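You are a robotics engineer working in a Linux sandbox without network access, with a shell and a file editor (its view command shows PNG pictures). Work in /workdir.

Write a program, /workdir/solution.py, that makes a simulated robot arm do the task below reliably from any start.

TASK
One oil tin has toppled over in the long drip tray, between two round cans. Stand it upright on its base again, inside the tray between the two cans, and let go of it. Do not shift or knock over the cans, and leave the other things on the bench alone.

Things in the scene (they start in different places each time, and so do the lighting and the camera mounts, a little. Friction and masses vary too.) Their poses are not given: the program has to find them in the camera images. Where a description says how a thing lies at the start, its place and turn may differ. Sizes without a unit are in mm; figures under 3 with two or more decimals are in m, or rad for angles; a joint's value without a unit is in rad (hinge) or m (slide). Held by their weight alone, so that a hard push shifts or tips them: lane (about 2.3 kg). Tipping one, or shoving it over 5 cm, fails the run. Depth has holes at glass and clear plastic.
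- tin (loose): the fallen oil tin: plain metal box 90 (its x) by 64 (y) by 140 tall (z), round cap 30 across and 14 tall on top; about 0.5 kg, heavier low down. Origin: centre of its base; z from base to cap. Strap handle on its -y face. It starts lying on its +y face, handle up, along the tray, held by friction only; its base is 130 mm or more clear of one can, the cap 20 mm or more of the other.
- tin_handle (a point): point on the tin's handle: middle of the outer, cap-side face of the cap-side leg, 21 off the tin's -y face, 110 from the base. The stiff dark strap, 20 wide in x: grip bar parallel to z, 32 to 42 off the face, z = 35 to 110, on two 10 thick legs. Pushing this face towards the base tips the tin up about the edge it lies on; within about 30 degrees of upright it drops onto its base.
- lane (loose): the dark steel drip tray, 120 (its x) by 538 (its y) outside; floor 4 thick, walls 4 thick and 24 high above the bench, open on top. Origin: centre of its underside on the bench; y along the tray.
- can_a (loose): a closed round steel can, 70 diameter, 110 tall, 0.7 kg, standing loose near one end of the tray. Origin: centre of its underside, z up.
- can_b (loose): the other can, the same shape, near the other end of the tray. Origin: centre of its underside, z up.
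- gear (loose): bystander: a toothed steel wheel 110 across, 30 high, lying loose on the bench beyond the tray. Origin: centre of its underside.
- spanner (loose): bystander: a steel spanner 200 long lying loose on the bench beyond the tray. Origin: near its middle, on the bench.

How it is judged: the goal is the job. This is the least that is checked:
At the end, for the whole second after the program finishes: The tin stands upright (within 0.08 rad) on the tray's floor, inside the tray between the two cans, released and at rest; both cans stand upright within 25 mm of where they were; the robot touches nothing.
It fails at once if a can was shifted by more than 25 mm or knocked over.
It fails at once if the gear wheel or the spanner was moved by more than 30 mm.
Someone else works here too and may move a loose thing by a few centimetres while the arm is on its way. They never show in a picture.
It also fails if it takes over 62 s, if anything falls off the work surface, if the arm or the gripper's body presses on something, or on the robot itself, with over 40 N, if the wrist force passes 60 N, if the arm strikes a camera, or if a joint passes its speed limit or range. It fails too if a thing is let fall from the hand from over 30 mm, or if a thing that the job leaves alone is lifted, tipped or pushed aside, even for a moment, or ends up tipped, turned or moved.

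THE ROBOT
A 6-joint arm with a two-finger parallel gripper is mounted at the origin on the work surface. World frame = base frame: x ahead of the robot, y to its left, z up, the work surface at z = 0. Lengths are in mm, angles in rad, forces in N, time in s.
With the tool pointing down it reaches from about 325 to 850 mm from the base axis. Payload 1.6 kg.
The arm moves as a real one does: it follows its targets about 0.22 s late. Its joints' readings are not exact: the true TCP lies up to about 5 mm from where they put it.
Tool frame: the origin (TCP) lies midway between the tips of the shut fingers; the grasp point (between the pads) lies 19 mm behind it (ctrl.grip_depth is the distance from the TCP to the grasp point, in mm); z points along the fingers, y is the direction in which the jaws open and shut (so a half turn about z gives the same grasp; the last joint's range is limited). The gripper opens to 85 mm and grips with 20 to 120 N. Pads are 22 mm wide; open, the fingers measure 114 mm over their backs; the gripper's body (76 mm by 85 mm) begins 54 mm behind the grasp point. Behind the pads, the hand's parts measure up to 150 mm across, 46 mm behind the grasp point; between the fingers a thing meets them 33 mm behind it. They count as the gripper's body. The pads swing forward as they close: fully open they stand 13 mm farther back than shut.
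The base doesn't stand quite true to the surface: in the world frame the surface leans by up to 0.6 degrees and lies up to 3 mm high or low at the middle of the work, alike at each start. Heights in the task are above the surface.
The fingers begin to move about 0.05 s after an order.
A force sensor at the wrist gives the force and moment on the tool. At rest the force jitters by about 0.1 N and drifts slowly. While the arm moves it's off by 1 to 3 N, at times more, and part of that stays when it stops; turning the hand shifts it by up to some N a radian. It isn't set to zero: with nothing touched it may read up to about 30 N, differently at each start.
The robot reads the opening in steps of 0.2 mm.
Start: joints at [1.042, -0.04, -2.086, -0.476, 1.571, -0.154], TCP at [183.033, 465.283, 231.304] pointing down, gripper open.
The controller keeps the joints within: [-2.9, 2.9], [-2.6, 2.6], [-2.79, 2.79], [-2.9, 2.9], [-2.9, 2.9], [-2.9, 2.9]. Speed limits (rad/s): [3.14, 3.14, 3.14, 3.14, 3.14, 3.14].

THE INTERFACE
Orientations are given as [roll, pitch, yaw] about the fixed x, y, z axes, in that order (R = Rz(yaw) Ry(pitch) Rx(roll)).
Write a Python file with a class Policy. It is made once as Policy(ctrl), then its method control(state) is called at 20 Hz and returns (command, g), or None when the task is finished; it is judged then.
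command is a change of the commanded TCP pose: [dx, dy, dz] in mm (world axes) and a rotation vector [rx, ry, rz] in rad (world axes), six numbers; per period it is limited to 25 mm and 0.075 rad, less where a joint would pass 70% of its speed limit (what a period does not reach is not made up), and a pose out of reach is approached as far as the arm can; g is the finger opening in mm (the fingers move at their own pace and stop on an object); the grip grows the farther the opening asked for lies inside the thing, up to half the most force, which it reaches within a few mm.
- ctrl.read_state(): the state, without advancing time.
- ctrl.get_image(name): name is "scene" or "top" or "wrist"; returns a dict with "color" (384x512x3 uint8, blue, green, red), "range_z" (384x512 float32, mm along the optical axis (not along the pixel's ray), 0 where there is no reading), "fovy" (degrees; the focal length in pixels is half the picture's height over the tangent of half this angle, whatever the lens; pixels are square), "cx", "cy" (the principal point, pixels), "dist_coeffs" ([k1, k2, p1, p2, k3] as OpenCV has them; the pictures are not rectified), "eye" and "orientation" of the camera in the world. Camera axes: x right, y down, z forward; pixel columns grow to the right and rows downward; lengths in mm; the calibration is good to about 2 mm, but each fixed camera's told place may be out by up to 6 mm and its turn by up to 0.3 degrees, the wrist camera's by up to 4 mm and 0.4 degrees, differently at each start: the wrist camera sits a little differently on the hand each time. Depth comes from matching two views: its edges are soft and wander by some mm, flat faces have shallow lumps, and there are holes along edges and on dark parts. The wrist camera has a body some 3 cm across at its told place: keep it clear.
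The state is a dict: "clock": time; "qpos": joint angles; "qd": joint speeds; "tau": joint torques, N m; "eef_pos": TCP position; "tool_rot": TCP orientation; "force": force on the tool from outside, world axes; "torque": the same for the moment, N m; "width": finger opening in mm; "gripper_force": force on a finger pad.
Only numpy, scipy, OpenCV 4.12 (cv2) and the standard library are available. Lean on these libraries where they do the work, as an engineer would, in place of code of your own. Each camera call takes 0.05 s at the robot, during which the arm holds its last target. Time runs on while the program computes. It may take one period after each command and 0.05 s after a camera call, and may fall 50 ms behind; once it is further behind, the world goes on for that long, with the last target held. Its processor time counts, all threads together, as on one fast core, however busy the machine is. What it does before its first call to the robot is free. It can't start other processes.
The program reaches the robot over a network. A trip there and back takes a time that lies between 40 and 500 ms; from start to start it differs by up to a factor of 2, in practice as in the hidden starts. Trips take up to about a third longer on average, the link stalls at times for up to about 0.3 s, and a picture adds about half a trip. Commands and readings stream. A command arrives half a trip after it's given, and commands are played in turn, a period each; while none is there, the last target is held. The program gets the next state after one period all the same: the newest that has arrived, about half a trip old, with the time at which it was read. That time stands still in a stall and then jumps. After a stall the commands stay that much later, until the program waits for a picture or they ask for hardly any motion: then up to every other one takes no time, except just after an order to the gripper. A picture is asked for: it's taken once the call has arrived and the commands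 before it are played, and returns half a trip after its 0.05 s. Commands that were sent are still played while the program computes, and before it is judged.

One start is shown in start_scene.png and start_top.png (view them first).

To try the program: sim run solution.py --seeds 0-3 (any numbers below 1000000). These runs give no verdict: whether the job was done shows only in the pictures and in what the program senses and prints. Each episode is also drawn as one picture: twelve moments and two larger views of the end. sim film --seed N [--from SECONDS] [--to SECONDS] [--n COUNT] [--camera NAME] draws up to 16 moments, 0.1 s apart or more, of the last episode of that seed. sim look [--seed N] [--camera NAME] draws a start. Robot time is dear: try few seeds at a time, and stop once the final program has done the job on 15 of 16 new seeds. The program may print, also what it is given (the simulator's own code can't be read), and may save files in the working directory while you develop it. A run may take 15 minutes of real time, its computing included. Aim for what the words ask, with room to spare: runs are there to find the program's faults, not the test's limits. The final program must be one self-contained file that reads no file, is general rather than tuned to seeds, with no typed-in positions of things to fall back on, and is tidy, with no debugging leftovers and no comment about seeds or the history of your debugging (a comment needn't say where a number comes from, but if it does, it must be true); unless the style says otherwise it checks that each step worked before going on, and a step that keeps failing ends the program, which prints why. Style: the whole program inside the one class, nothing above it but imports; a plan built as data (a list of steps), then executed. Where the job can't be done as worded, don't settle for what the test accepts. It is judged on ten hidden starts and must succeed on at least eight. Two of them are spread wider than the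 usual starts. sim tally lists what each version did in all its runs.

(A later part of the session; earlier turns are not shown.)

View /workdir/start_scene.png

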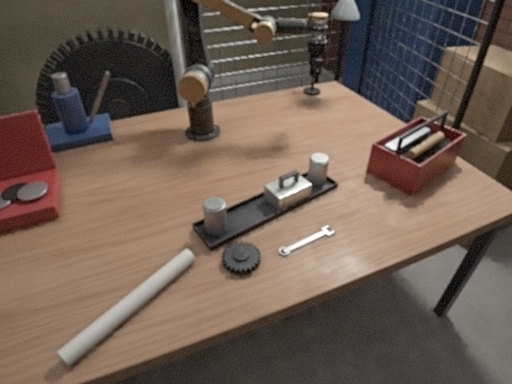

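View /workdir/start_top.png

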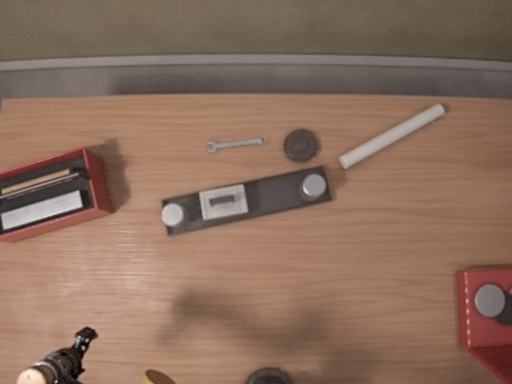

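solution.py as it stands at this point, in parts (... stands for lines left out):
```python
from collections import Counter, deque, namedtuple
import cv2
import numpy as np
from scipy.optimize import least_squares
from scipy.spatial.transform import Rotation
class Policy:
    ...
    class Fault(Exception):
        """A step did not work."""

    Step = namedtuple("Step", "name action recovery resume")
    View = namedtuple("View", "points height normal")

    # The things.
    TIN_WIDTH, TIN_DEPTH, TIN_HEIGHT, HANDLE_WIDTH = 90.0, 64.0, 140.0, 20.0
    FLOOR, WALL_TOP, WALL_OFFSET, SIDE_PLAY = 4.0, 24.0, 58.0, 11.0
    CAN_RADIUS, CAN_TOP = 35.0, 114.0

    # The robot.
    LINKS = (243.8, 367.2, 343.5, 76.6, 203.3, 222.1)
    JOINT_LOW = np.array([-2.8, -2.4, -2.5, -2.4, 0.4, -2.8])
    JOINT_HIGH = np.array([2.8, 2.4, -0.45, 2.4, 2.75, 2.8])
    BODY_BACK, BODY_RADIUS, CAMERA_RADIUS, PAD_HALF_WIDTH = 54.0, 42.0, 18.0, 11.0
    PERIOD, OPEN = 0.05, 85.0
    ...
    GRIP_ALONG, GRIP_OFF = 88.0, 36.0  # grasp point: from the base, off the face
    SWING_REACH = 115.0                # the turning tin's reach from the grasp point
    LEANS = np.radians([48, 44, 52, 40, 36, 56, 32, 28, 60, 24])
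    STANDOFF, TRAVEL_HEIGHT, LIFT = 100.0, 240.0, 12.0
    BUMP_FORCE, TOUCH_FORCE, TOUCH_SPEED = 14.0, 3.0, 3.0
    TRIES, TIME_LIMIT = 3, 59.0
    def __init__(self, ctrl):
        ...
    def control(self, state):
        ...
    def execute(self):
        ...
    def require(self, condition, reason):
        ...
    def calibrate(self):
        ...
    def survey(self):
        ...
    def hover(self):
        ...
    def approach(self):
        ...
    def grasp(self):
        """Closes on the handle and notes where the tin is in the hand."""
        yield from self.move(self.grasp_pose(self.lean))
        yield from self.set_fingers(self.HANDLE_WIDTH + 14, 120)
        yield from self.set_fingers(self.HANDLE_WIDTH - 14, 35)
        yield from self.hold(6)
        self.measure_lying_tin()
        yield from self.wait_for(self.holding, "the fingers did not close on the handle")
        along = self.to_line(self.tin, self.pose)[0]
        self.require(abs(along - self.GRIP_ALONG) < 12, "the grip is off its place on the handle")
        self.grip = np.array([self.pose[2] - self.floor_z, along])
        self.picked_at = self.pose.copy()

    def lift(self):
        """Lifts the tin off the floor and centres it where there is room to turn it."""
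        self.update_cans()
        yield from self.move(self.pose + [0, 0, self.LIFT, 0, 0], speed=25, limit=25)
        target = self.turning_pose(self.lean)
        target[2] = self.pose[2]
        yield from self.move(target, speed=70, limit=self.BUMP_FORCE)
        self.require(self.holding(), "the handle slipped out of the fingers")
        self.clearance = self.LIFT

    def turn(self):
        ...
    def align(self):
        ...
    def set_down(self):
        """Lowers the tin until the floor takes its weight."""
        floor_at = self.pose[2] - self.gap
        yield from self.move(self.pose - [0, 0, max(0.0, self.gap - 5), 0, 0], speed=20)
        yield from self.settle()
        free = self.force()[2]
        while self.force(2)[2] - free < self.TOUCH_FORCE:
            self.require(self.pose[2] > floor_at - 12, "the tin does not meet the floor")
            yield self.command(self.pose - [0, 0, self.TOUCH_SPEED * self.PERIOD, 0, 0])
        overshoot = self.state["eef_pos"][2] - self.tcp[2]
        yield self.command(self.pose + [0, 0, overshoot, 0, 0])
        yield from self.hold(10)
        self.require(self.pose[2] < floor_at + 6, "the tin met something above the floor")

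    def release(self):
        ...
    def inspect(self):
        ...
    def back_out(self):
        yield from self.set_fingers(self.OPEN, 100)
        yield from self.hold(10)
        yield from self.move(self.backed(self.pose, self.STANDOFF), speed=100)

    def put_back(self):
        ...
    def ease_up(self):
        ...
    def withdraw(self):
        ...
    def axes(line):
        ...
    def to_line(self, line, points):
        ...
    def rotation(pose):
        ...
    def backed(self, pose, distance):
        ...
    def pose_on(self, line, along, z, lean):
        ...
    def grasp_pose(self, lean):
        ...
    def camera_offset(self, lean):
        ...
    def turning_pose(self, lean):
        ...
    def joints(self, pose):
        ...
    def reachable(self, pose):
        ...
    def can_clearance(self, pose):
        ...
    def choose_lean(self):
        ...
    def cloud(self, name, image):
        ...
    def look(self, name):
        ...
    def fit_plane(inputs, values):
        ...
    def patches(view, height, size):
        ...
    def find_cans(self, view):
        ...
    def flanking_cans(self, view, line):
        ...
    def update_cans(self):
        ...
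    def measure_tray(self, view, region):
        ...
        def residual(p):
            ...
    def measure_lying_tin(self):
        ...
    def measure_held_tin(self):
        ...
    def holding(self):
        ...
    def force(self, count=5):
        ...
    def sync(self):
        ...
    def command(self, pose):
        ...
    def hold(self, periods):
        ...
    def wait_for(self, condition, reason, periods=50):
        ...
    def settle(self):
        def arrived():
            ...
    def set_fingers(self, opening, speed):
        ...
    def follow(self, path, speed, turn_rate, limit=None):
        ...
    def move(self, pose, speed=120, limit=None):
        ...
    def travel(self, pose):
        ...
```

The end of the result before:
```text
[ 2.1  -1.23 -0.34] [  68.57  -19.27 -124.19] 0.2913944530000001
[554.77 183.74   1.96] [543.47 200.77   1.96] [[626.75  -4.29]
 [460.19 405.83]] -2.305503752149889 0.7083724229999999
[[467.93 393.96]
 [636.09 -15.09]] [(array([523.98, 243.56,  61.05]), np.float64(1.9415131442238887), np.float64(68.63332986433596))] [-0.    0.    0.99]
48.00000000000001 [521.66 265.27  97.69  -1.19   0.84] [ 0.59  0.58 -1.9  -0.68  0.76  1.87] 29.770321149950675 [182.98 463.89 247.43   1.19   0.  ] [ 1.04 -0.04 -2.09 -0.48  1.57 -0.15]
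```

```bash
cd /workdir; cat > dev/go.sh <<'E'
cd /workdir; cat solution.py dev/wrap.py > dev/traced.py; sim run dev/traced.py --seeds $1
E
bash dev/go.sh 1
```

```text
seed 1: ran (25.24 s, 0.78 s of it while the program computed)
  peaks (forces smoothed over 0.04 s; joint_speed as a share of its limit): {'wrist_N': 6.77, 'joint_speed': 0.31}
  printed:
    [0.0] calibrate
    [0.2] survey
    [0.3] hover
       lean 48 cans [626.97  -2.72 458.48 406.38] gaps [-165.67   52.77] clear 30
       tin [550.85 178.92] 1.933 floor -2.0 tray 1.942 off 2.3 hand [166.13  -0.86] w 85.1
    [5.2] approach
       lean 48 cans [625.82  -6.48 458.48 406.38] gaps [-164.94   56.43] clear 33
       tin [552.51 178.47] 1.949 floor -1.5 tray 1.945 off 2.1 hand [89.02 -0.04] w 85.1
    [7.4] grasp
       tin [552.29 178.07] 1.941 floor -1.3 tray 1.941 off 2.5 hand [88.29  0.36] w 19.1
    [9.6] lift
    [11.7] turn
    [15.4] align
       held off -0.5 twist -0.007 tilt 0.013 gap 8.5
    [16.1] set down
    [19.9] release
    [22.5] inspect
    Done: the tin stands upright in the tray.
       fix [ 2.13 -1.24 -0.35] /workdir/dev/run_38710_4234.pkl
seed 1 drawn, picture: /workdir/pics/film_2_1.png
1 run
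```

View /workdir/pics/film_2_1.png

```bash
cd /workdir; python3 -c "import matplotlib" ; cat > dev/p.py <<'E'
import pickle,cv2,numpy as np,sys
np.set_printoptions(precision=1,suppress=True,linewidth=170)
log,im,d=pickle.load(open(sys.argv[1],'rb'))
W=[x['color'] for n,x,_,s in im if n=='wrist' or s=='end'][1:]
while len(W)%3:W.append(W[0]*0)
cv2.imwrite('dev/a.png',np.vstack([np.hstack(W[i:i+3]) for i in range(0,len(W),3)]))
for i,(s,st,t,o) in enumerate(log):
    if s in sys.argv[2:] and i%2==0: print(s,'%.2f'%st['clock'],st['eef_pos'],st['eef_pos']-t,st['force'],np.round(st['torque']*100),'%.1f %.0f'%(st['width'],st['gripper_force']))
E
python3 dev/p.py dev/run_38710_4234.pkl grasp lift turn align "set down" release
```

View /workdir/dev/a.png

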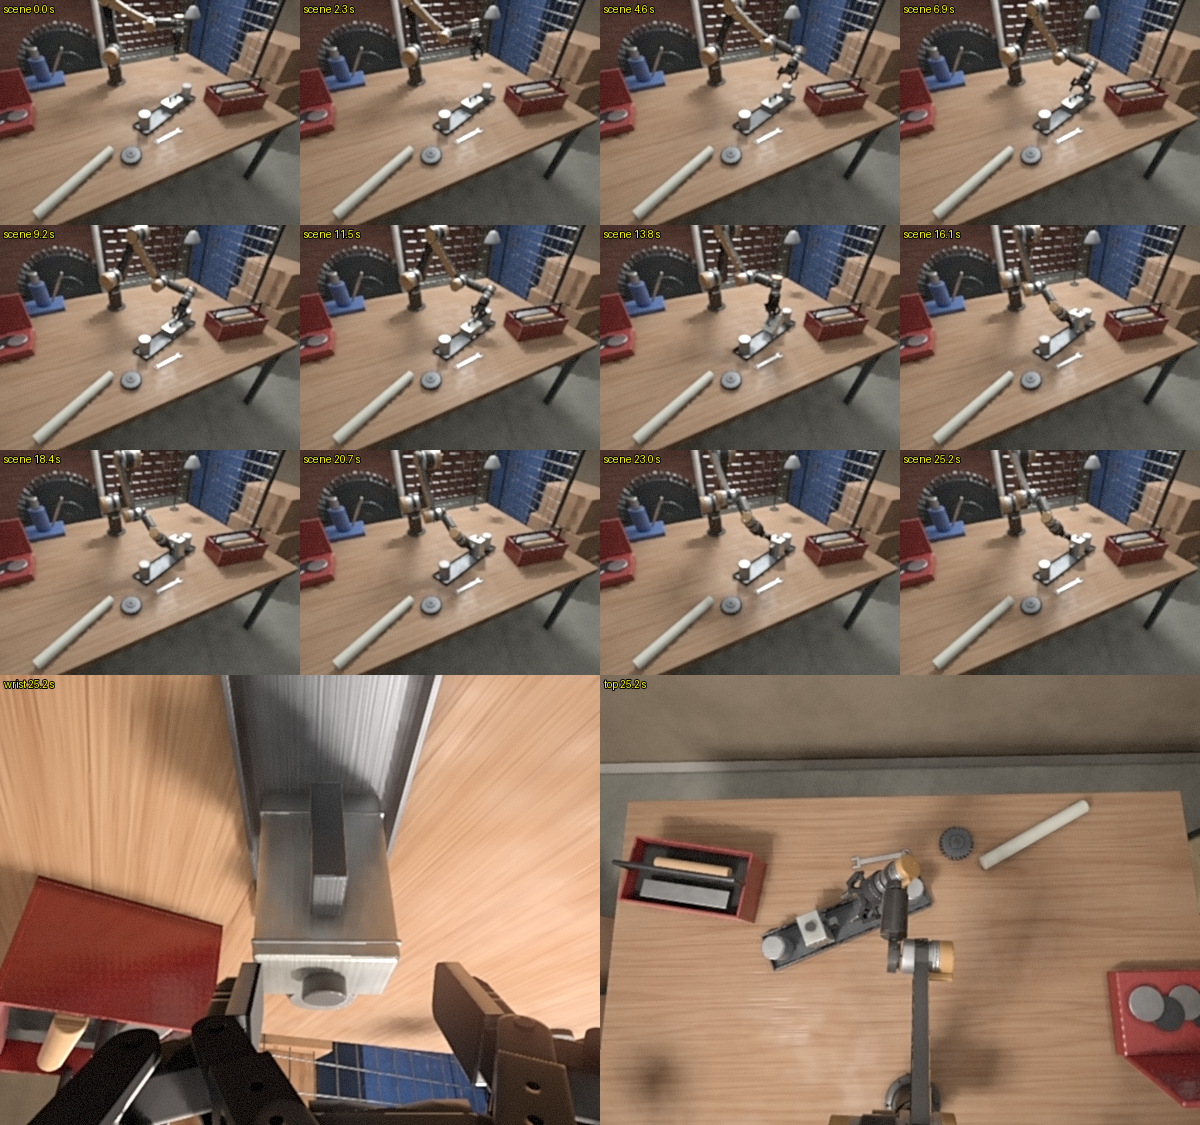

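```text
grasp 7.49 [524.6 248.3  85.6] [-0.2  0.4 -0.1] [-4.  -3.7 -5.3] [58. 15. -6.] 85.1 0
grasp 7.60 [524.6 248.3  85.6] [-0.5  0.8 -0.4] [-3.9 -3.6 -5.1] [58. 14. -6.] 85.1 0
grasp 7.70 [524.6 248.2  85.6] [-0.5  0.9 -0.5] [-3.8 -3.8 -5.2] [58. 15. -6.] 85.1 0
grasp 7.80 [524.7 248.   85.6] [-0.4  0.6 -0.5] [-4.  -3.7 -4.7] [58. 15. -6.] 85.1 0
grasp 7.88 [524.8 247.7  85.6] [-0.3  0.4 -0.4] [-3.7 -3.6 -5.3] [58. 16. -6.] 85.1 0
grasp 8.00 [525.  247.3  85.7] [-0.1 -0.  -0.4] [-3.7 -3.8 -5. ] [58. 16. -6.] 72.4 0
grasp 8.08 [525.1 247.2  85.7] [-0.  -0.1 -0.3] [-3.7 -3.9 -5. ] [58. 16. -5.] 63.1 0
grasp 8.20 [525.1 247.1  85.8] [ 0.  -0.2 -0.2] [-3.6 -3.6 -5.2] [58. 16. -6.] 50.9 0
grasp 8.30 [525.1 247.1  85.8] [ 0.  -0.2 -0.2] [-3.8 -3.8 -5. ] [58. 17. -6.] 39.4 0
grasp 8.40 [525.1 247.1  85.8] [ 0.  -0.2 -0.2] [-3.6 -3.7 -5. ] [58. 17. -7.] 31.8 0
grasp 8.50 [525.1 247.1  85.8] [ 0.  -0.2 -0.2] [-3.5 -3.6 -5. ] [58. 16. -6.] 28.4 0
grasp 8.57 [525.1 247.1  85.8] [ 0.  -0.2 -0.2] [-3.8 -3.9 -5.1] [59. 16. -5.] 26.1 0
grasp 8.70 [525.2 247.1  85.8] [ 0.  -0.2 -0.2] [-3.9 -3.6 -5. ] [59. 17. -6.] 22.0 0
grasp 8.80 [525.2 247.1  85.9] [ 0.1 -0.2 -0.1] [-7.8 -3.  -0.9] [ 14.  46. -66.] 19.4 44
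grasp 8.89 [525.2 247.2  86. ] [ 0.1 -0.2 -0.1] [-6.4 -4.3 -2.4] [ 24.  38. -53.] 19.1 58
grasp 9.00 [525.2 247.2  86. ] [ 0.1 -0.2 -0.1] [-6.4 -4.2 -2.2] [ 22.  36. -53.] 19.1 58
grasp 9.10 [525.2 247.2  86. ] [ 0.1 -0.2 -0.1] [-6.6 -4.  -2.4] [ 22.  36. -53.] 19.1 58
grasp 9.19 [525.2 247.2  86. ] [ 0.1 -0.2 -0.1] [-6.5 -4.1 -2.3] [ 22.  37. -53.] 19.1 58
lift 9.30 [525.2 247.2  86. ] [ 0.1 -0.2 -0.2] [-6.5 -4.1 -2.2] [ 22.  37. -53.] 19.1 58
lift 10.23 [525.2 247.2  86. ] [ 0.1 -0.2 -1.5] [-6.6 -4.1 -2.2] [ 23.  36. -54.] 19.1 58
lift 10.33 [525.2 247.2  86. ] [ 0.1 -0.2 -3.6] [-6.5 -4.  -2.5] [ 23.  37. -53.] 19.1 58
lift 10.43 [525.2 247.2  86. ] [ 0.1 -0.2 -6.1] [-6.4 -4.1 -2.1] [ 23.  37. -53.] 19.1 58
lift 10.53 [525.1 247.1  86. ] [ 0.  -0.2 -8.6] [-3.1 -2.8 -3. ] [44. -2. -9.] 19.1 59
lift 10.63 [524.4 246.8  86. ] [ -0.7  -0.5 -10.6] [-2.4 -3.  -9.4] [120.   4.  26.] 19.1 58
lift 10.72 [524.  245.9  86.9] [ -1.1  -1.4 -11. ] [ -4.1  -3.8 -11.9] [157.  60. -10.] 19.1 59
lift 10.82 [523.9 245.7  89. ] [-1.4 -1.2 -9. ] [ -3.7  -3.5 -11.4] [148.  51.  -5.] 19.1 59
lift 10.93 [524.2 245.9  92.3] [-2.4  1.9 -5.8] [ -3.8  -3.7 -11.3] [152.  53.  -5.] 19.1 59
lift 11.03 [524.7 246.2  94.6] [-4.3  7.4 -3.4] [ -3.6  -3.6 -11.2] [151.  50.  -4.] 19.1 59
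lift 11.12 [525.  246.3  96.3] [-7.  14.  -1.7] [ -3.5  -3.6 -11.5] [150.  52.  -5.] 19.1 59
lift 11.22 [525.3 246.3  97.1] [-10.1  21.2  -1. ] [ -3.8  -3.5 -11.1] [154.  53.  -6.] 19.1 59
lift 11.33 [526.9 245.3  98.4] [-11.6  27.1   0.4] [ -4.3  -1.8 -10.6] [156.  52.  -2.] 19.1 59
lift 11.43 [528.9 240.6  98.5] [-12.4  28.5   0.4] [ -3.7  -3.6 -11.8] [153.  54.  -7.] 19.1 59
lift 11.53 [531.8 234.1  98.9] [-11.4  26.1   0.8] [ -3.8  -3.9 -11.7] [153.  54.  -5.] 19.1 59
lift 11.62 [535.3 226.6  99.5] [-8.6 20.2  1.5] [ -3.9  -3.8 -11.3] [151.  51.  -4.] 19.1 59
turn 11.73 [538.8 218.6  99.2] [-5.1 12.1  0.9] [ -3.4  -4.  -11.6] [151.  51.  -5.] 19.1 59
turn 11.83 [541.  213.2  98.6] [-2.8  6.6 -0.4] [ -3.6  -4.2 -10.9] [148.  51.  -5.] 19.1 59
turn 11.93 [542.6 209.5  98.3] [-1.2  2.7 -1.9] [ -3.4  -4.2 -11.1] [148.  50.  -6.] 19.1 59
turn 12.03 [543.4 207.6  98.3] [-0.3  0.5 -3.4] [ -3.4  -4.1 -11.3] [151.  53.  -6.] 19.1 59
turn 12.13 [543.6 206.8  98. ] [ 0.1 -0.6 -5.6] [ -3.7  -3.7 -11.3] [150.  50.  -5.] 19.1 59
turn 12.23 [543.2 206.5  97.3] [-0.1 -1.3 -8.4] [ -4.2  -3.4 -11.7] [152.  54.  -7.] 19.1 59
turn 12.31 [543.3 206.6  98.4] [ 0.2 -1.7 -9.6] [ -3.6  -3.6 -11.3] [148.  49.  -5.] 19.1 59
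turn 12.43 [543.4 206.9 100.7] [ 0.5 -1.9 -9.8] [ -3.8  -3.8 -10.9] [144.  48.  -5.] 19.1 59
turn 12.53 [543.4 207.3 102.9] [ 0.7 -2.3 -9.9] [ -3.9  -3.8 -11.1] [139.  47.  -6.] 19.1 59
turn 12.63 [543.3 207.6 105.1] [  0.9  -2.6 -10.2] [ -3.8  -3.6 -10.6] [134.  45.  -6.] 19.1 59
turn 12.73 [543.1 208.  107.4] [  1.   -3.  -10.2] [ -3.8  -4.  -10.5] [128.  44.  -5.] 19.1 59
turn 12.82 [542.9 208.4 109.5] [  1.1  -3.4 -10.2] [ -3.7  -3.7 -10.7] [122.  41.  -6.] 19.1 59
turn 12.93 [542.7 209.  111.9] [ 1.2 -3.8 -9.7] [ -3.3  -3.9 -10.4] [113.  39.  -7.] 19.1 59
turn 13.03 [542.4 209.6 114.2] [ 1.4 -4.1 -8.9] [ -4.1  -3.6 -10.4] [105.  35.  -6.] 19.1 59
turn 13.12 [542.1 210.3 116.5] [ 1.5 -4.4 -7.8] [ -3.4  -3.5 -10.2] [96. 32. -6.] 19.1 59
turn 13.23 [541.9 211.2 118.9] [ 1.7 -4.6 -6.2] [ -3.1  -3.9 -10.3] [83. 30. -7.] 19.1 59
turn 13.33 [541.9 212.2 121.1] [ 2.1 -4.7 -4.3] [ -3.1  -3.9 -10.2] [72. 23. -6.] 19.1 59
turn 13.43 [541.6 213.1 122.6] [ 2.2 -4.9 -2.7] [ -3.7  -4.  -10.1] [60. 22. -7.] 19.1 59
turn 13.53 [541.2 213.9 123.7] [ 2.2 -5.1 -1. ] [ -3.4  -4.3 -10.6] [49. 17. -7.] 19.1 59
turn 13.62 [540.9 214.9 124.5] [ 2.3 -5.3  0.8] [-3.2 -4.3 -9.9] [36. 13. -6.] 19.1 59
turn 13.73 [540.4 216.  124.9] [ 2.3 -5.3  2.7] [-3.5 -4.3 -9.8] [22.  8. -7.] 19.1 59
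turn 13.82 [540.  216.9 124.8] [ 2.3 -5.4  4.5] [ -3.   -4.4 -10.3] [10.  4. -6.] 19.1 59
turn 13.93 [539.6 217.9 124.2] [ 2.3 -5.5  6.2] [-3.5 -4.2 -9.5] [ 2.  0. -7.] 19.1 59
turn 14.03 [539.3 218.4 123.2] [ 2.4 -6.   7.8] [-3.4 -4.6 -9.4] [-13.  -4.  -7.] 19.1 59
turn 14.12 [538.9 219.3 122.1] [ 2.3 -6.   9.5] [-3.1 -4.8 -9.4] [-31. -10.  -6.] 19.1 59
turn 14.22 [538.6 220.4 121.4] [ 2.4 -5.8 11.9] [-3.1 -5.  -8.1] [-41. -18.  -7.] 19.1 59
turn 14.32 [537.8 221.3 119.2] [ 1.9 -5.7 12.8] [-3.3 -5.  -8.7] [-56. -20.  -5.] 19.1 59
turn 14.42 [536.9 222.1 116.5] [ 1.3 -5.7 13.2] [-3.3 -5.3 -9.5] [-66. -23.  -6.] 19.1 59
turn 14.53 [536.  223.1 113. ] [ 0.7 -5.4 12.9] [-3.4 -5.1 -9.2] [-80. -27.  -5.] 19.1 59
turn 14.63 [535.7 224.  109.8] [ 0.5 -5.  12.8] [-2.8 -5.6 -9. ] [-92. -32.  -4.] 19.1 59
turn 14.73 [535.3 224.9 106.8] [ 0.4 -4.7 12.5] [-3.3 -5.7 -8.8] [-103.  -35.   -5.] 19.1 59
turn 14.83 [535.  225.6 103.6] [ 0.3 -4.4 11.9] [-2.8 -5.7 -8.9] [-111.  -39.   -4.] 19.1 59
turn 14.93 [534.8 226.3 100.5] [ 0.2 -4.1 11.1] [-3.1 -6.1 -8.9] [-120.  -41.   -4.] 19.1 59
turn 15.03 [534.5 226.9  97.8] [ 0.1 -3.8 10.2] [-2.7 -6.7 -9. ] [-127.  -44.   -4.] 19.1 59
turn 15.13 [534.3 227.5  94.7] [-0.1 -3.4  8.5] [-2.8 -6.4 -8.9] [-133.  -47.   -3.] 19.1 59
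turn 15.23 [534.2 228.4  92.3] [-0.1 -2.6  6.9] [-3.1 -5.9 -9.1] [-137.  -48.   -4.] 19.1 59
turn 15.33 [534.3 229.3  90. ] [-0.1 -1.8  4.9] [-2.7 -6.6 -9.3] [-144.  -51.   -3.] 19.1 59
align 15.43 [534.3 229.9  88.2] [-0.1 -1.2  3.1] [-2.4 -6.8 -8.6] [-148.  -52.   -3.] 19.1 59
align 15.53 [534.3 230.3  86.6] [-0.  -0.7  1.5] [-2.8 -6.3 -9.3] [-151.  -54.   -3.] 19.1 59
align 15.62 [534.3 230.6  85.7] [-0.  -0.5  0.6] [-2.8 -6.6 -9.4] [-153.  -53.   -3.] 19.1 59
align 15.71 [534.3 230.8  85.3] [-0.  -0.3  0.2] [-3.  -6.4 -9.2] [-154.  -54.   -2.] 19.1 59
set down 16.19 [534.3 231.   85. ] [-0.  -0.1  0.4] [-2.8 -6.6 -8.9] [-155.  -53.   -3.] 19.1 59
set down 16.29 [534.3 231.   84.9] [-0.  -0.1  1.6] [-2.9 -6.4 -8.9] [-155.  -53.   -3.] 19.1 59
set down 16.39 [534.3 231.   84.9] [-0.  -0.1  2.8] [-3.1 -6.4 -9. ] [-155.  -53.   -3.] 19.1 59
set down 16.49 [534.3 231.   84.7] [-0.1 -0.1  3.1] [-3.1 -6.4 -8.7] [-154.  -53.   -3.] 19.1 59
set down 16.59 [534.5 231.   84.2] [ 0.1 -0.1  2.6] [-2.8 -6.4 -8.9] [-154.  -53.   -4.] 19.1 59
set down 16.69 [534.9 231.   83.6] [ 0.5 -0.1  1.9] [-2.7 -6.6 -8.7] [-156.  -54.   -3.] 19.1 59
set down 16.79 [535.2 231.   83. ] [ 0.8 -0.   1.4] [-2.7 -6.5 -8.9] [-154.  -55.   -4.] 19.1 59
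set down 16.89 [535.  231.   82.4] [ 0.6 -0.1  0.8] [-2.5 -6.4 -9. ] [-155.  -53.   -2.] 19.1 59
set down 16.98 [534.8 231.   82. ] [ 0.4 -0.1  0.4] [-2.8 -6.6 -9.1] [-155.  -54.   -3.] 19.1 59
set down 17.08 [534.6 231.   81.8] [ 0.3 -0.1  0.4] [-2.8 -6.7 -8.9] [-155.  -54.   -2.] 19.1 59
set down 17.18 [534.5 231.   81.7] [ 0.2 -0.1  0.6] [-3.  -6.4 -8.9] [-154.  -53.   -2.] 19.1 59
set down 17.27 [534.5 231.   81.7] [ 0.1 -0.1  0.8] [-2.9 -6.3 -8.6] [-156.  -53.   -3.] 19.1 59
set down 17.38 [534.4 231.   81.6] [ 0.1 -0.1  1. ] [-2.7 -6.1 -9.1] [-154.  -54.   -2.] 19.1 59
set down 17.49 [534.4 231.   81.4] [ 0.1 -0.1  1.1] [-2.5 -6.5 -8.9] [-155.  -54.   -3.] 19.1 59
set down 17.59 [534.4 231.   81.1] [ 0.  -0.1  1.2] [-2.6 -6.3 -8.9] [-155.  -54.   -3.] 19.1 59
set down 17.68 [534.4 231.   80.9] [ 0.  -0.1  1.2] [-3.  -6.4 -9.1] [-155.  -53.   -3.] 19.1 59
set down 17.79 [534.4 231.   80.6] [ 0.  -0.1  1.2] [-2.6 -6.2 -9. ] [-154.  -54.   -3.] 19.1 59
set down 17.89 [534.4 231.   80.3] [ 0.  -0.1  1.2] [-2.7 -6.2 -8.7] [-154.  -54.   -3.] 19.1 59
set down 17.99 [534.4 231.   80. ] [ 0.  -0.1  1.2] [-2.7 -6.3 -9.1] [-154.  -53.   -2.] 19.1 59
set down 18.07 [534.4 231.   79.8] [ 0.  -0.1  1.3] [-2.7 -6.2 -8.8] [-155.  -53.   -2.] 19.1 59
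set down 18.19 [534.4 231.   79.4] [ 0.  -0.1  1.3] [-2.6 -6.6 -8.7] [-155.  -54.   -3.] 19.1 59
set down 18.28 [534.4 231.   79.1] [ 0.  -0.1  1.3] [-2.6 -6.6 -8.5] [-155.  -53.   -2.] 19.1 59
set down 18.39 [534.4 231.   78.8] [ 0.  -0.1  1.2] [-2.4 -6.6 -9.1] [-155.  -54.   -3.] 19.1 59
set down 18.48 [534.4 231.   78.5] [ 0.  -0.1  1.3] [-2.8 -6.6 -8.8] [-156.  -54.   -2.] 19.1 59
set down 18.59 [534.4 231.   78.2] [ 0.  -0.1  1.3] [-2.8 -6.4 -9. ] [-155.  -54.   -2.] 19.1 59
set down 18.68 [534.4 231.   77.9] [ 0.  -0.1  1.3] [-2.5 -6.5 -8.8] [-155.  -54.   -3.] 19.1 59
set down 18.79 [534.4 231.   77.6] [ 0.  -0.1  1.3] [-2.7 -6.6 -9. ] [-155.  -54.   -3.] 19.1 59
set down 18.89 [534.4 231.   77.3] [ 0.  -0.1  1.3] [-2.6 -6.7 -9. ] [-155.  -53.   -2.] 19.1 59
set down 18.98 [534.4 231.   77. ] [ 0.  -0.1  1.3] [-2.6 -6.7 -9. ] [-156.  -54.   -2.] 19.1 59
set down 19.09 [534.4 231.   76.8] [ 0.1 -0.1  1.3] [-2.6 -7.2 -8.3] [-150.  -47.    2.] 19.1 59
set down 19.18 [534.5 231.   76.6] [ 0.2 -0.1  1.5] [-2.9 -7.7 -7.1] [-142.  -35.    8.] 19.1 59
set down 19.29 [534.7 231.   76.5] [ 0.3 -0.1  1.6] [-2.7 -8.4 -5.9] [-131.  -21.   16.] 19.1 59
set down 19.38 [534.8 231.   76.3] [ 0.4 -0.  -0.1] [-2.7 -9.2 -4.5] [-123.  -12.   22.] 19.1 60
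set down 19.49 [534.9 231.1  76.1] [ 0.6 -0.  -0.3] [ -2.4 -10.1  -2.8] [-112.    1.   25.] 19.1 60
set down 19.58 [535.  231.1  76. ] [ 0.6 -0.  -0.4] [ -2.3 -11.   -1.6] [-103.    8.   28.] 19.1 60
set down 19.69 [535.  231.1  76. ] [ 0.6 -0.  -0.4] [ -2.5 -11.   -1.4] [-102.    9.   28.] 19.1 60
set down 19.79 [534.9 231.1  76. ] [ 0.6 -0.  -0.4] [ -1.1 -11.2  -1.1] [-97. -11.  12.] 19.1 60
release 19.88 [534.8 231.1  75.9] [ 0.5 -0.  -0.5] [ -0.3 -11.7  -0.2] [-92. -20.   3.] 19.1 60
release 19.98 [534.8 231.1  75.9] [ 0.5 -0.  -0.5] [ -0.1 -11.8   0.3] [-91. -24.  -1.] 19.1 60
release 20.08 [534.8 231.1  75.9] [ 0.5 -0.  -0.5] [  0.  -12.    0.3] [-89. -25.  -2.] 19.1 60
release 20.18 [534.8 231.1  75.9] [ 0.5 -0.  -0.5] [  0.  -12.1   0.1] [-89. -26.  -2.] 19.1 60
release 20.29 [534.8 231.1  75.9] [ 0.5 -0.  -0.5] [  0.1 -11.8   0.2] [-89. -26.  -2.] 19.1 60
release 20.39 [534.8 231.1  75.9] [ 0.5 -0.  -0.5] [  0.2 -12.    0.6] [-89. -25.  -2.] 19.1 60
release 20.49 [534.8 231.1  75.9] [ 0.5 -0.  -0.5] [  0.2 -11.9   0.4] [-89. -26.  -3.] 19.1 60
release 20.59 [534.8 231.1  75.9] [ 0.5 -0.  -0.5] [  0.1 -12.1   0.5] [-89. -26.  -3.] 19.1 60
release 20.68 [534.4 231.4  75.7] [ 0.   0.3 -0.7] [-2.9 -6.5 -2.9] [-49. -13.  -3.] 20.6 0
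release 20.78 [534.2 231.3  75.6] [-0.1  0.3 -0.8] [-2.8 -6.8 -2.8] [-50. -12.  -2.] 22.9 0
release 20.88 [534.3 231.3  75.9] [-0.1  0.2 -0.5] [-2.9 -6.7 -3. ] [-50. -13.  -2.] 25.3 0
release 20.99 [534.3 231.3  76.2] [-0.   0.2 -0.2] [-2.6 -6.6 -3.1] [-50. -14.  -2.] 28.0 0
release 21.08 [534.3 231.2  76.3] [ 0.   0.1 -0.1] [-2.8 -6.6 -2.9] [-50. -13.  -2.] 35.9 0
release 21.19 [534.4 231.1  76.3] [ 0.   0.  -0.1] [-2.6 -6.6 -2.8] [-50. -13.  -1.] 45.6 0
release 21.28 [534.3 231.1  76.4] [-0.4  1.  -2. ] [-2.5 -6.6 -2.9] [-49. -13.  -1.] 54.3 0
release 21.39 [534.4 231.1  76.4] [-1.5  3.8 -7.6] [-2.7 -6.6 -2.9] [-49. -13.  -2.] 60.0 0
release 21.47 [534.4 231.   76.4] [ -3.1   8.1 -16. ] [-2.7 -6.6 -3.1] [-49. -13.  -2.] 60.0 0
release 21.59 [534.  231.   76.7] [ -5.6  13.4 -26.3] [-2.4 -6.5 -3. ] [-50. -14.  -1.] 60.0 0
release 21.69 [533.1 230.4  78.3] [ -8.9  19.  -36.8] [-3.  -6.  -3.2] [-51. -12.  -2.] 60.0 0
release 21.79 [534.2 228.4  83.6] [-10.3  23.6 -44.5] [-2.5 -5.8 -3.2] [-50. -14.  -2.] 60.0 0
release 21.89 [536.2 224.7  91.5] [-10.9  26.6 -49.7] [-3.3 -6.9 -3.2] [-50. -13.  -2.] 60.0 0
release 21.99 [538.5 219.4 101.3] [-11.2  27.7 -52.6] [-2.8 -6.4 -2.9] [-50. -13.  -1.] 60.0 0
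release 22.09 [541.2 213.  112.6] [-10.8  27.1 -52.7] [-2.5 -5.9 -2.9] [-49. -12.  -2.] 60.0 0
release 22.19 [543.9 206.2 124.9] [ -9.9  25.2 -50. ] [-2.7 -6.1 -3.2] [-49. -13.  -2.] 60.0 0
release 22.29 [546.5 199.8 137.6] [ -8.7  22.4 -44.4] [-2.5 -6.2 -2.8] [-48. -12.  -3.] 60.0 0
release 22.39 [549.  193.5 150. ] [ -7.   18.1 -35.9] [-2.6 -6.3 -2.9] [-49. -13.  -2.] 60.0 0
Traceback (most recent call last):
  File "<string>", line 1, in <module>
    import matplotlib
ModuleNotFoundError: No module named 'matplotlib'
```

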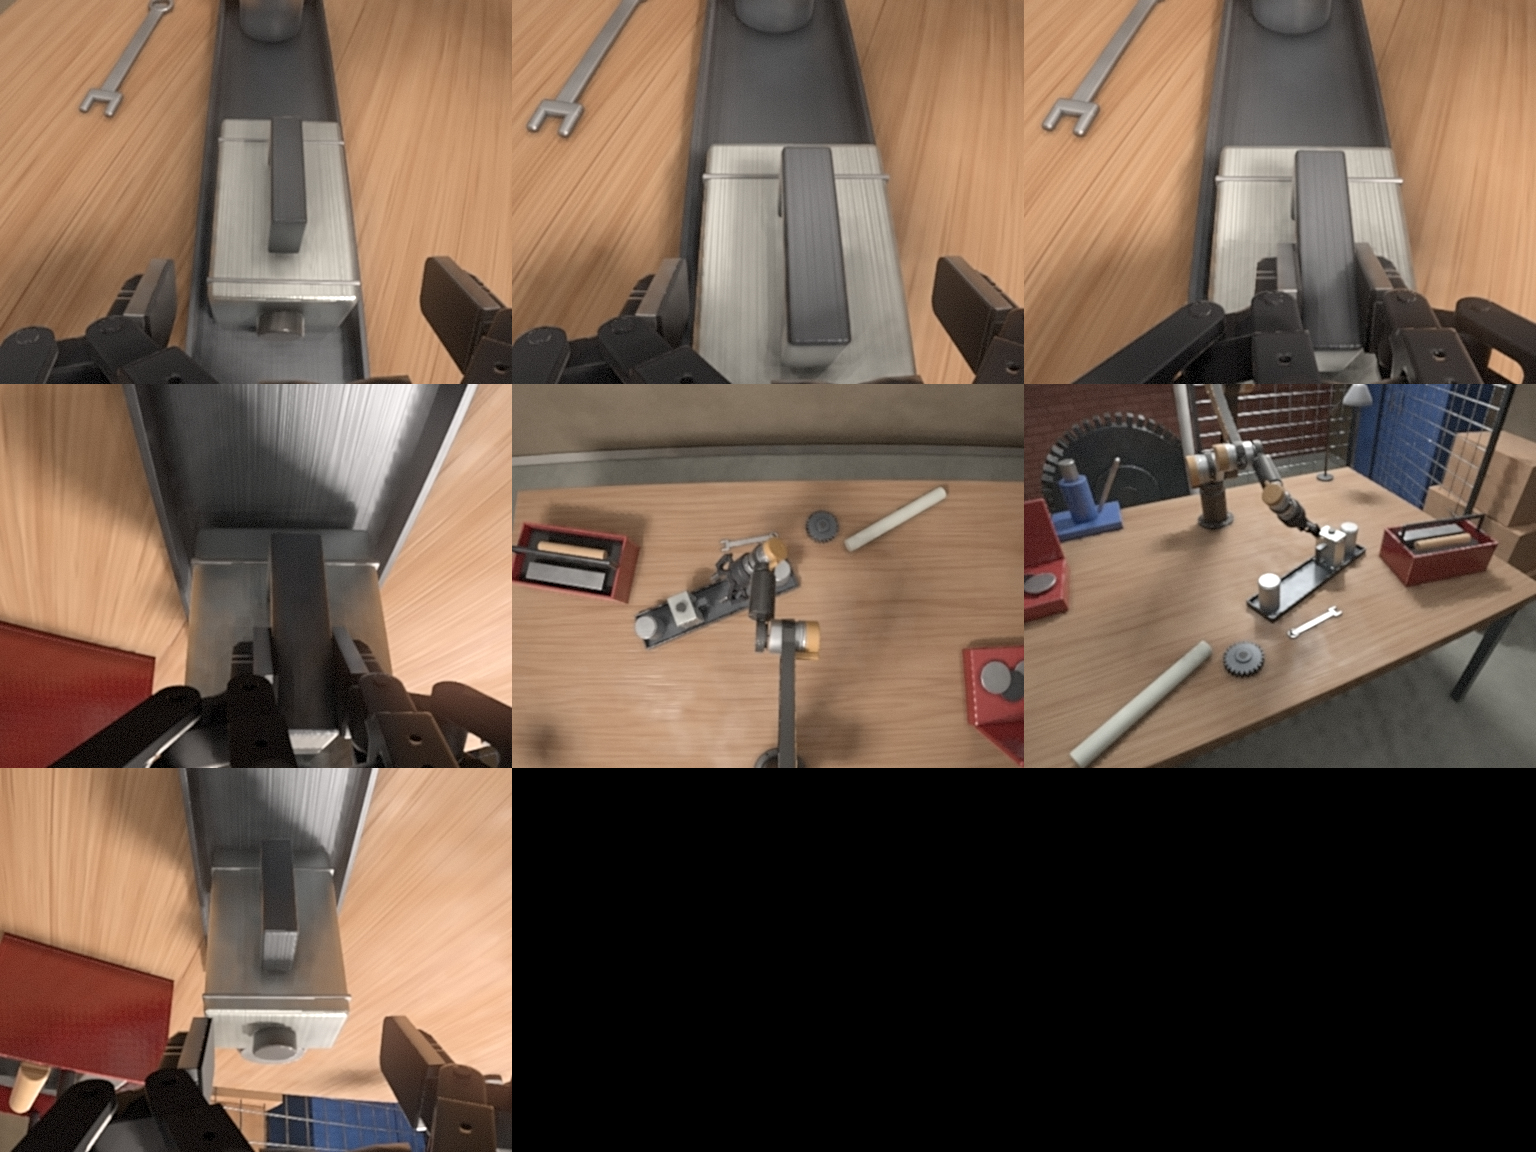

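```bash
cd /workdir; python3 - <<'E'
s=open('solution.py').read()
def rep(a,b):
    global s
    assert s.count(a)==1,a
    s=s.replace(a,b)
rep('''        yield from self.move(self.pose + [0, 0, self.LIFT, 0, 0], speed=25, limit=25)
        target''','''        yield from self.move(self.pose + [0, 0, self.LIFT, 0, 0], speed=25)
        yield from self.settle()
        weight = self.empty_force[2] - self.force()[2]
        self.require(1.5 < weight < 14, f"the hand carries {weight:.1f} N, not a tin's weight")
        target''')
rep('''        self.clearance = self.LIFT
''','')
rep('''        yield from self.move(self.grasp_pose(self.lean))
        yield from self.set_fingers(self.HANDLE_WIDTH + 14, 120)
''','''        yield from self.move(self.grasp_pose(self.lean))
        yield from self.set_fingers(self.HANDLE_WIDTH + 14, 120)
        self.empty_force = self.force()
''')
rep('''        yield from self.hold(10)
        self.require(self.pose[2] < floor_at + 6, "the tin met something above the floor")
''','''        yield from self.hold(10)
        self.require(self.pose[2] < floor_at + 6, "the tin met something above the floor")
        self.require(self.force()[2] - free > self.TOUCH_FORCE / 2, "the floor does not bear the tin")
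''')
rep("FLOOR, WALL_TOP, WALL_OFFSET, SIDE_PLAY = 4.0, 24.0, 58.0, 11.0","FLOOR, WALL_TOP, WALL_OFFSET = 4.0, 24.0, 58.0")
open('solution.py','w').write(s)
E
bash dev/go.sh 2-5
```

```text
seed 2: ran (26.42 s, 0.49 s of it while the program computed)
  peaks (forces smoothed over 0.04 s; joint_speed as a share of its limit): {'wrist_N': 10.49, 'joint_speed': 0.31}
  printed:
    [0.0] calibrate
    [0.3] survey
    [0.4] hover
       lean 48 cans [ 473.63 -167.2   623.53  238.74] gaps [-167.26   41.47] clear 23
       tin [539.15  25.21] 1.177 floor -1.1 tray 1.220 off -3.8 hand [161.74  -5.89] w 85.1
    [6.1] approach
       lean 48 cans [ 475.21 -166.89  623.53  238.74] gaps [-166.93   40.55] clear 22
       tin [540.15  23.57] 1.189 floor -0.7 tray 1.218 off -3.6 hand [89.15  0.48] w 85.1
    [8.1] grasp
       tin [539.33  23.76] 1.165 floor -0.5 tray 1.216 off -3.9 hand [88.13  1.28] w 19.1
    [10.3] lift
    [13.1] turn
    [16.8] align
       held off -1.2 twist -0.014 tilt 0.011 gap 9.4
    [17.5] set down
    [21.3] release
    [23.9] inspect
    Done: the tin stands upright in the tray.
       fix [-1.1  -2.89 -0.81] /workdir/dev/run_39849_5933.pkl
seed 3: ran (25.52 s, 0.46 s of it while the program computed)
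  peaks (forces smoothed over 0.04 s; joint_speed as a share of its limit): {'wrist_N': 6.52, 'joint_speed': 0.28}
  printed:
    [0.0] calibrate
    [0.2] survey
    [0.3] hover
       lean 48 cans [ 548.42 -190.94  512.27  249.07] gaps [-163.66   53.84] clear 31
       tin [519.19  17.44] 1.609 floor -0.4 tray 1.635 off 3.4 hand [150.92   2.65] w 85.1
    [5.5] approach
       lean 48 cans [ 547.27 -189.36  511.49  241.2 ] gaps [-172.72   34.89] clear 18
       tin [520.42  15.63] 1.625 floor 0.2 tray 1.631 off 4.5 hand [89.86 -0.27] w 85.1
    [7.5] grasp
       tin [520.05  15.57] 1.605 floor 0.4 tray 1.633 off 3.1 hand [88.03  1.39] w 19.1
    [9.6] lift
    [12.3] turn
    [16.0] align
       held off -1.0 twist -0.011 tilt 0.013 gap 9.2
    [16.7] set down
    [20.2] release
    [22.8] inspect
    Done: the tin stands upright in the tray.
       fix [-0.84  0.16  0.04] /workdir/dev/run_41152_4254.pkl
seed 4: ran (27.53 s, 0.46 s of it while the program computed)
  peaks (forces smoothed over 0.04 s; joint_speed as a share of its limit): {'wrist_N': 7.04, 'joint_speed': 0.32}
  printed:
    [0.0] calibrate
    [0.3] survey
    [0.3] hover
       lean 48 cans [ 590.21 -174.77  729.42  228.25] gaps [-150.68   51.71] clear 29
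       tin [652.66   6.54] 1.190 floor -2.6 tray 1.213 off -2.5 hand [156.13   5.86] w 85.1
    [6.3] approach
       lean 48 cans [ 590.94 -177.85  734.55  230.51] gaps [-159.12   49.36] clear 28
       tin [652.4    5.12] 1.194 floor -2.1 tray 1.216 off -2.8 hand [89.42 -0.07] w 85.1
    [8.5] grasp
       tin [653.03   4.62] 1.202 floor -2.0 tray 1.214 off -2.7 hand [88.24  0.06] w 19.1
    [10.7] lift
    [13.6] turn
    [17.3] align
       held off -1.1 twist -0.008 tilt 0.011 gap 9.4
    [18.1] set down
    [21.8] release
    [24.5] inspect
    Done: the tin stands upright in the tray.
       fix [-0.79  0.78  0.22] /workdir/dev/run_38813_2926.pkl
seed 5: ran (28.52 s, 0.42 s of it while the program computed)
  peaks (forces smoothed over 0.04 s; joint_speed as a share of its limit): {'wrist_N': 11.08, 'joint_speed': 0.31}
  printed:
    [0.0] calibrate
    [0.5] survey
    [0.5] hover
       lean 48 cans [ 497.41 -127.39  583.26  292.7 ] gaps [-148.4    56.38] clear 32
       tin [533.01  55.33] 1.345 floor -2.2 tray 1.380 off 3.2 hand [159.59   0.68] w 85.1
    [6.5] approach
       lean 48 cans [ 498.71 -125.89  586.65  284.23] gaps [-149.3   46.1] clear 26
       tin [533.78  54.08] 1.357 floor -1.8 tray 1.381 off 3.6 hand [89.05 -0.04] w 85.1
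    [8.7] grasp
       tin [533.68  54.35] 1.349 floor -1.6 tray 1.382 off 3.0 hand [87.76  0.55] w 19.1
    [11.1] lift
    [14.1] turn
    [17.8] align
       held off -1.1 twist -0.012 tilt 0.009 gap 9.4
    [18.7] set down
    [22.6] release
    [25.3] inspect
    Done: the tin stands upright in the tray.
       fix [-1.59  2.72  0.76] /workdir/dev/run_39711_5411.pkl
seed 2 drawn, picture: /workdir/pics/film_6_2.png
seed 3 drawn, picture: /workdir/pics/film_6_3.png
seed 4 drawn, picture: /workdir/pics/film_6_4.png
seed 5 drawn, picture: /workdir/pics/film_6_5.png
4 run
```

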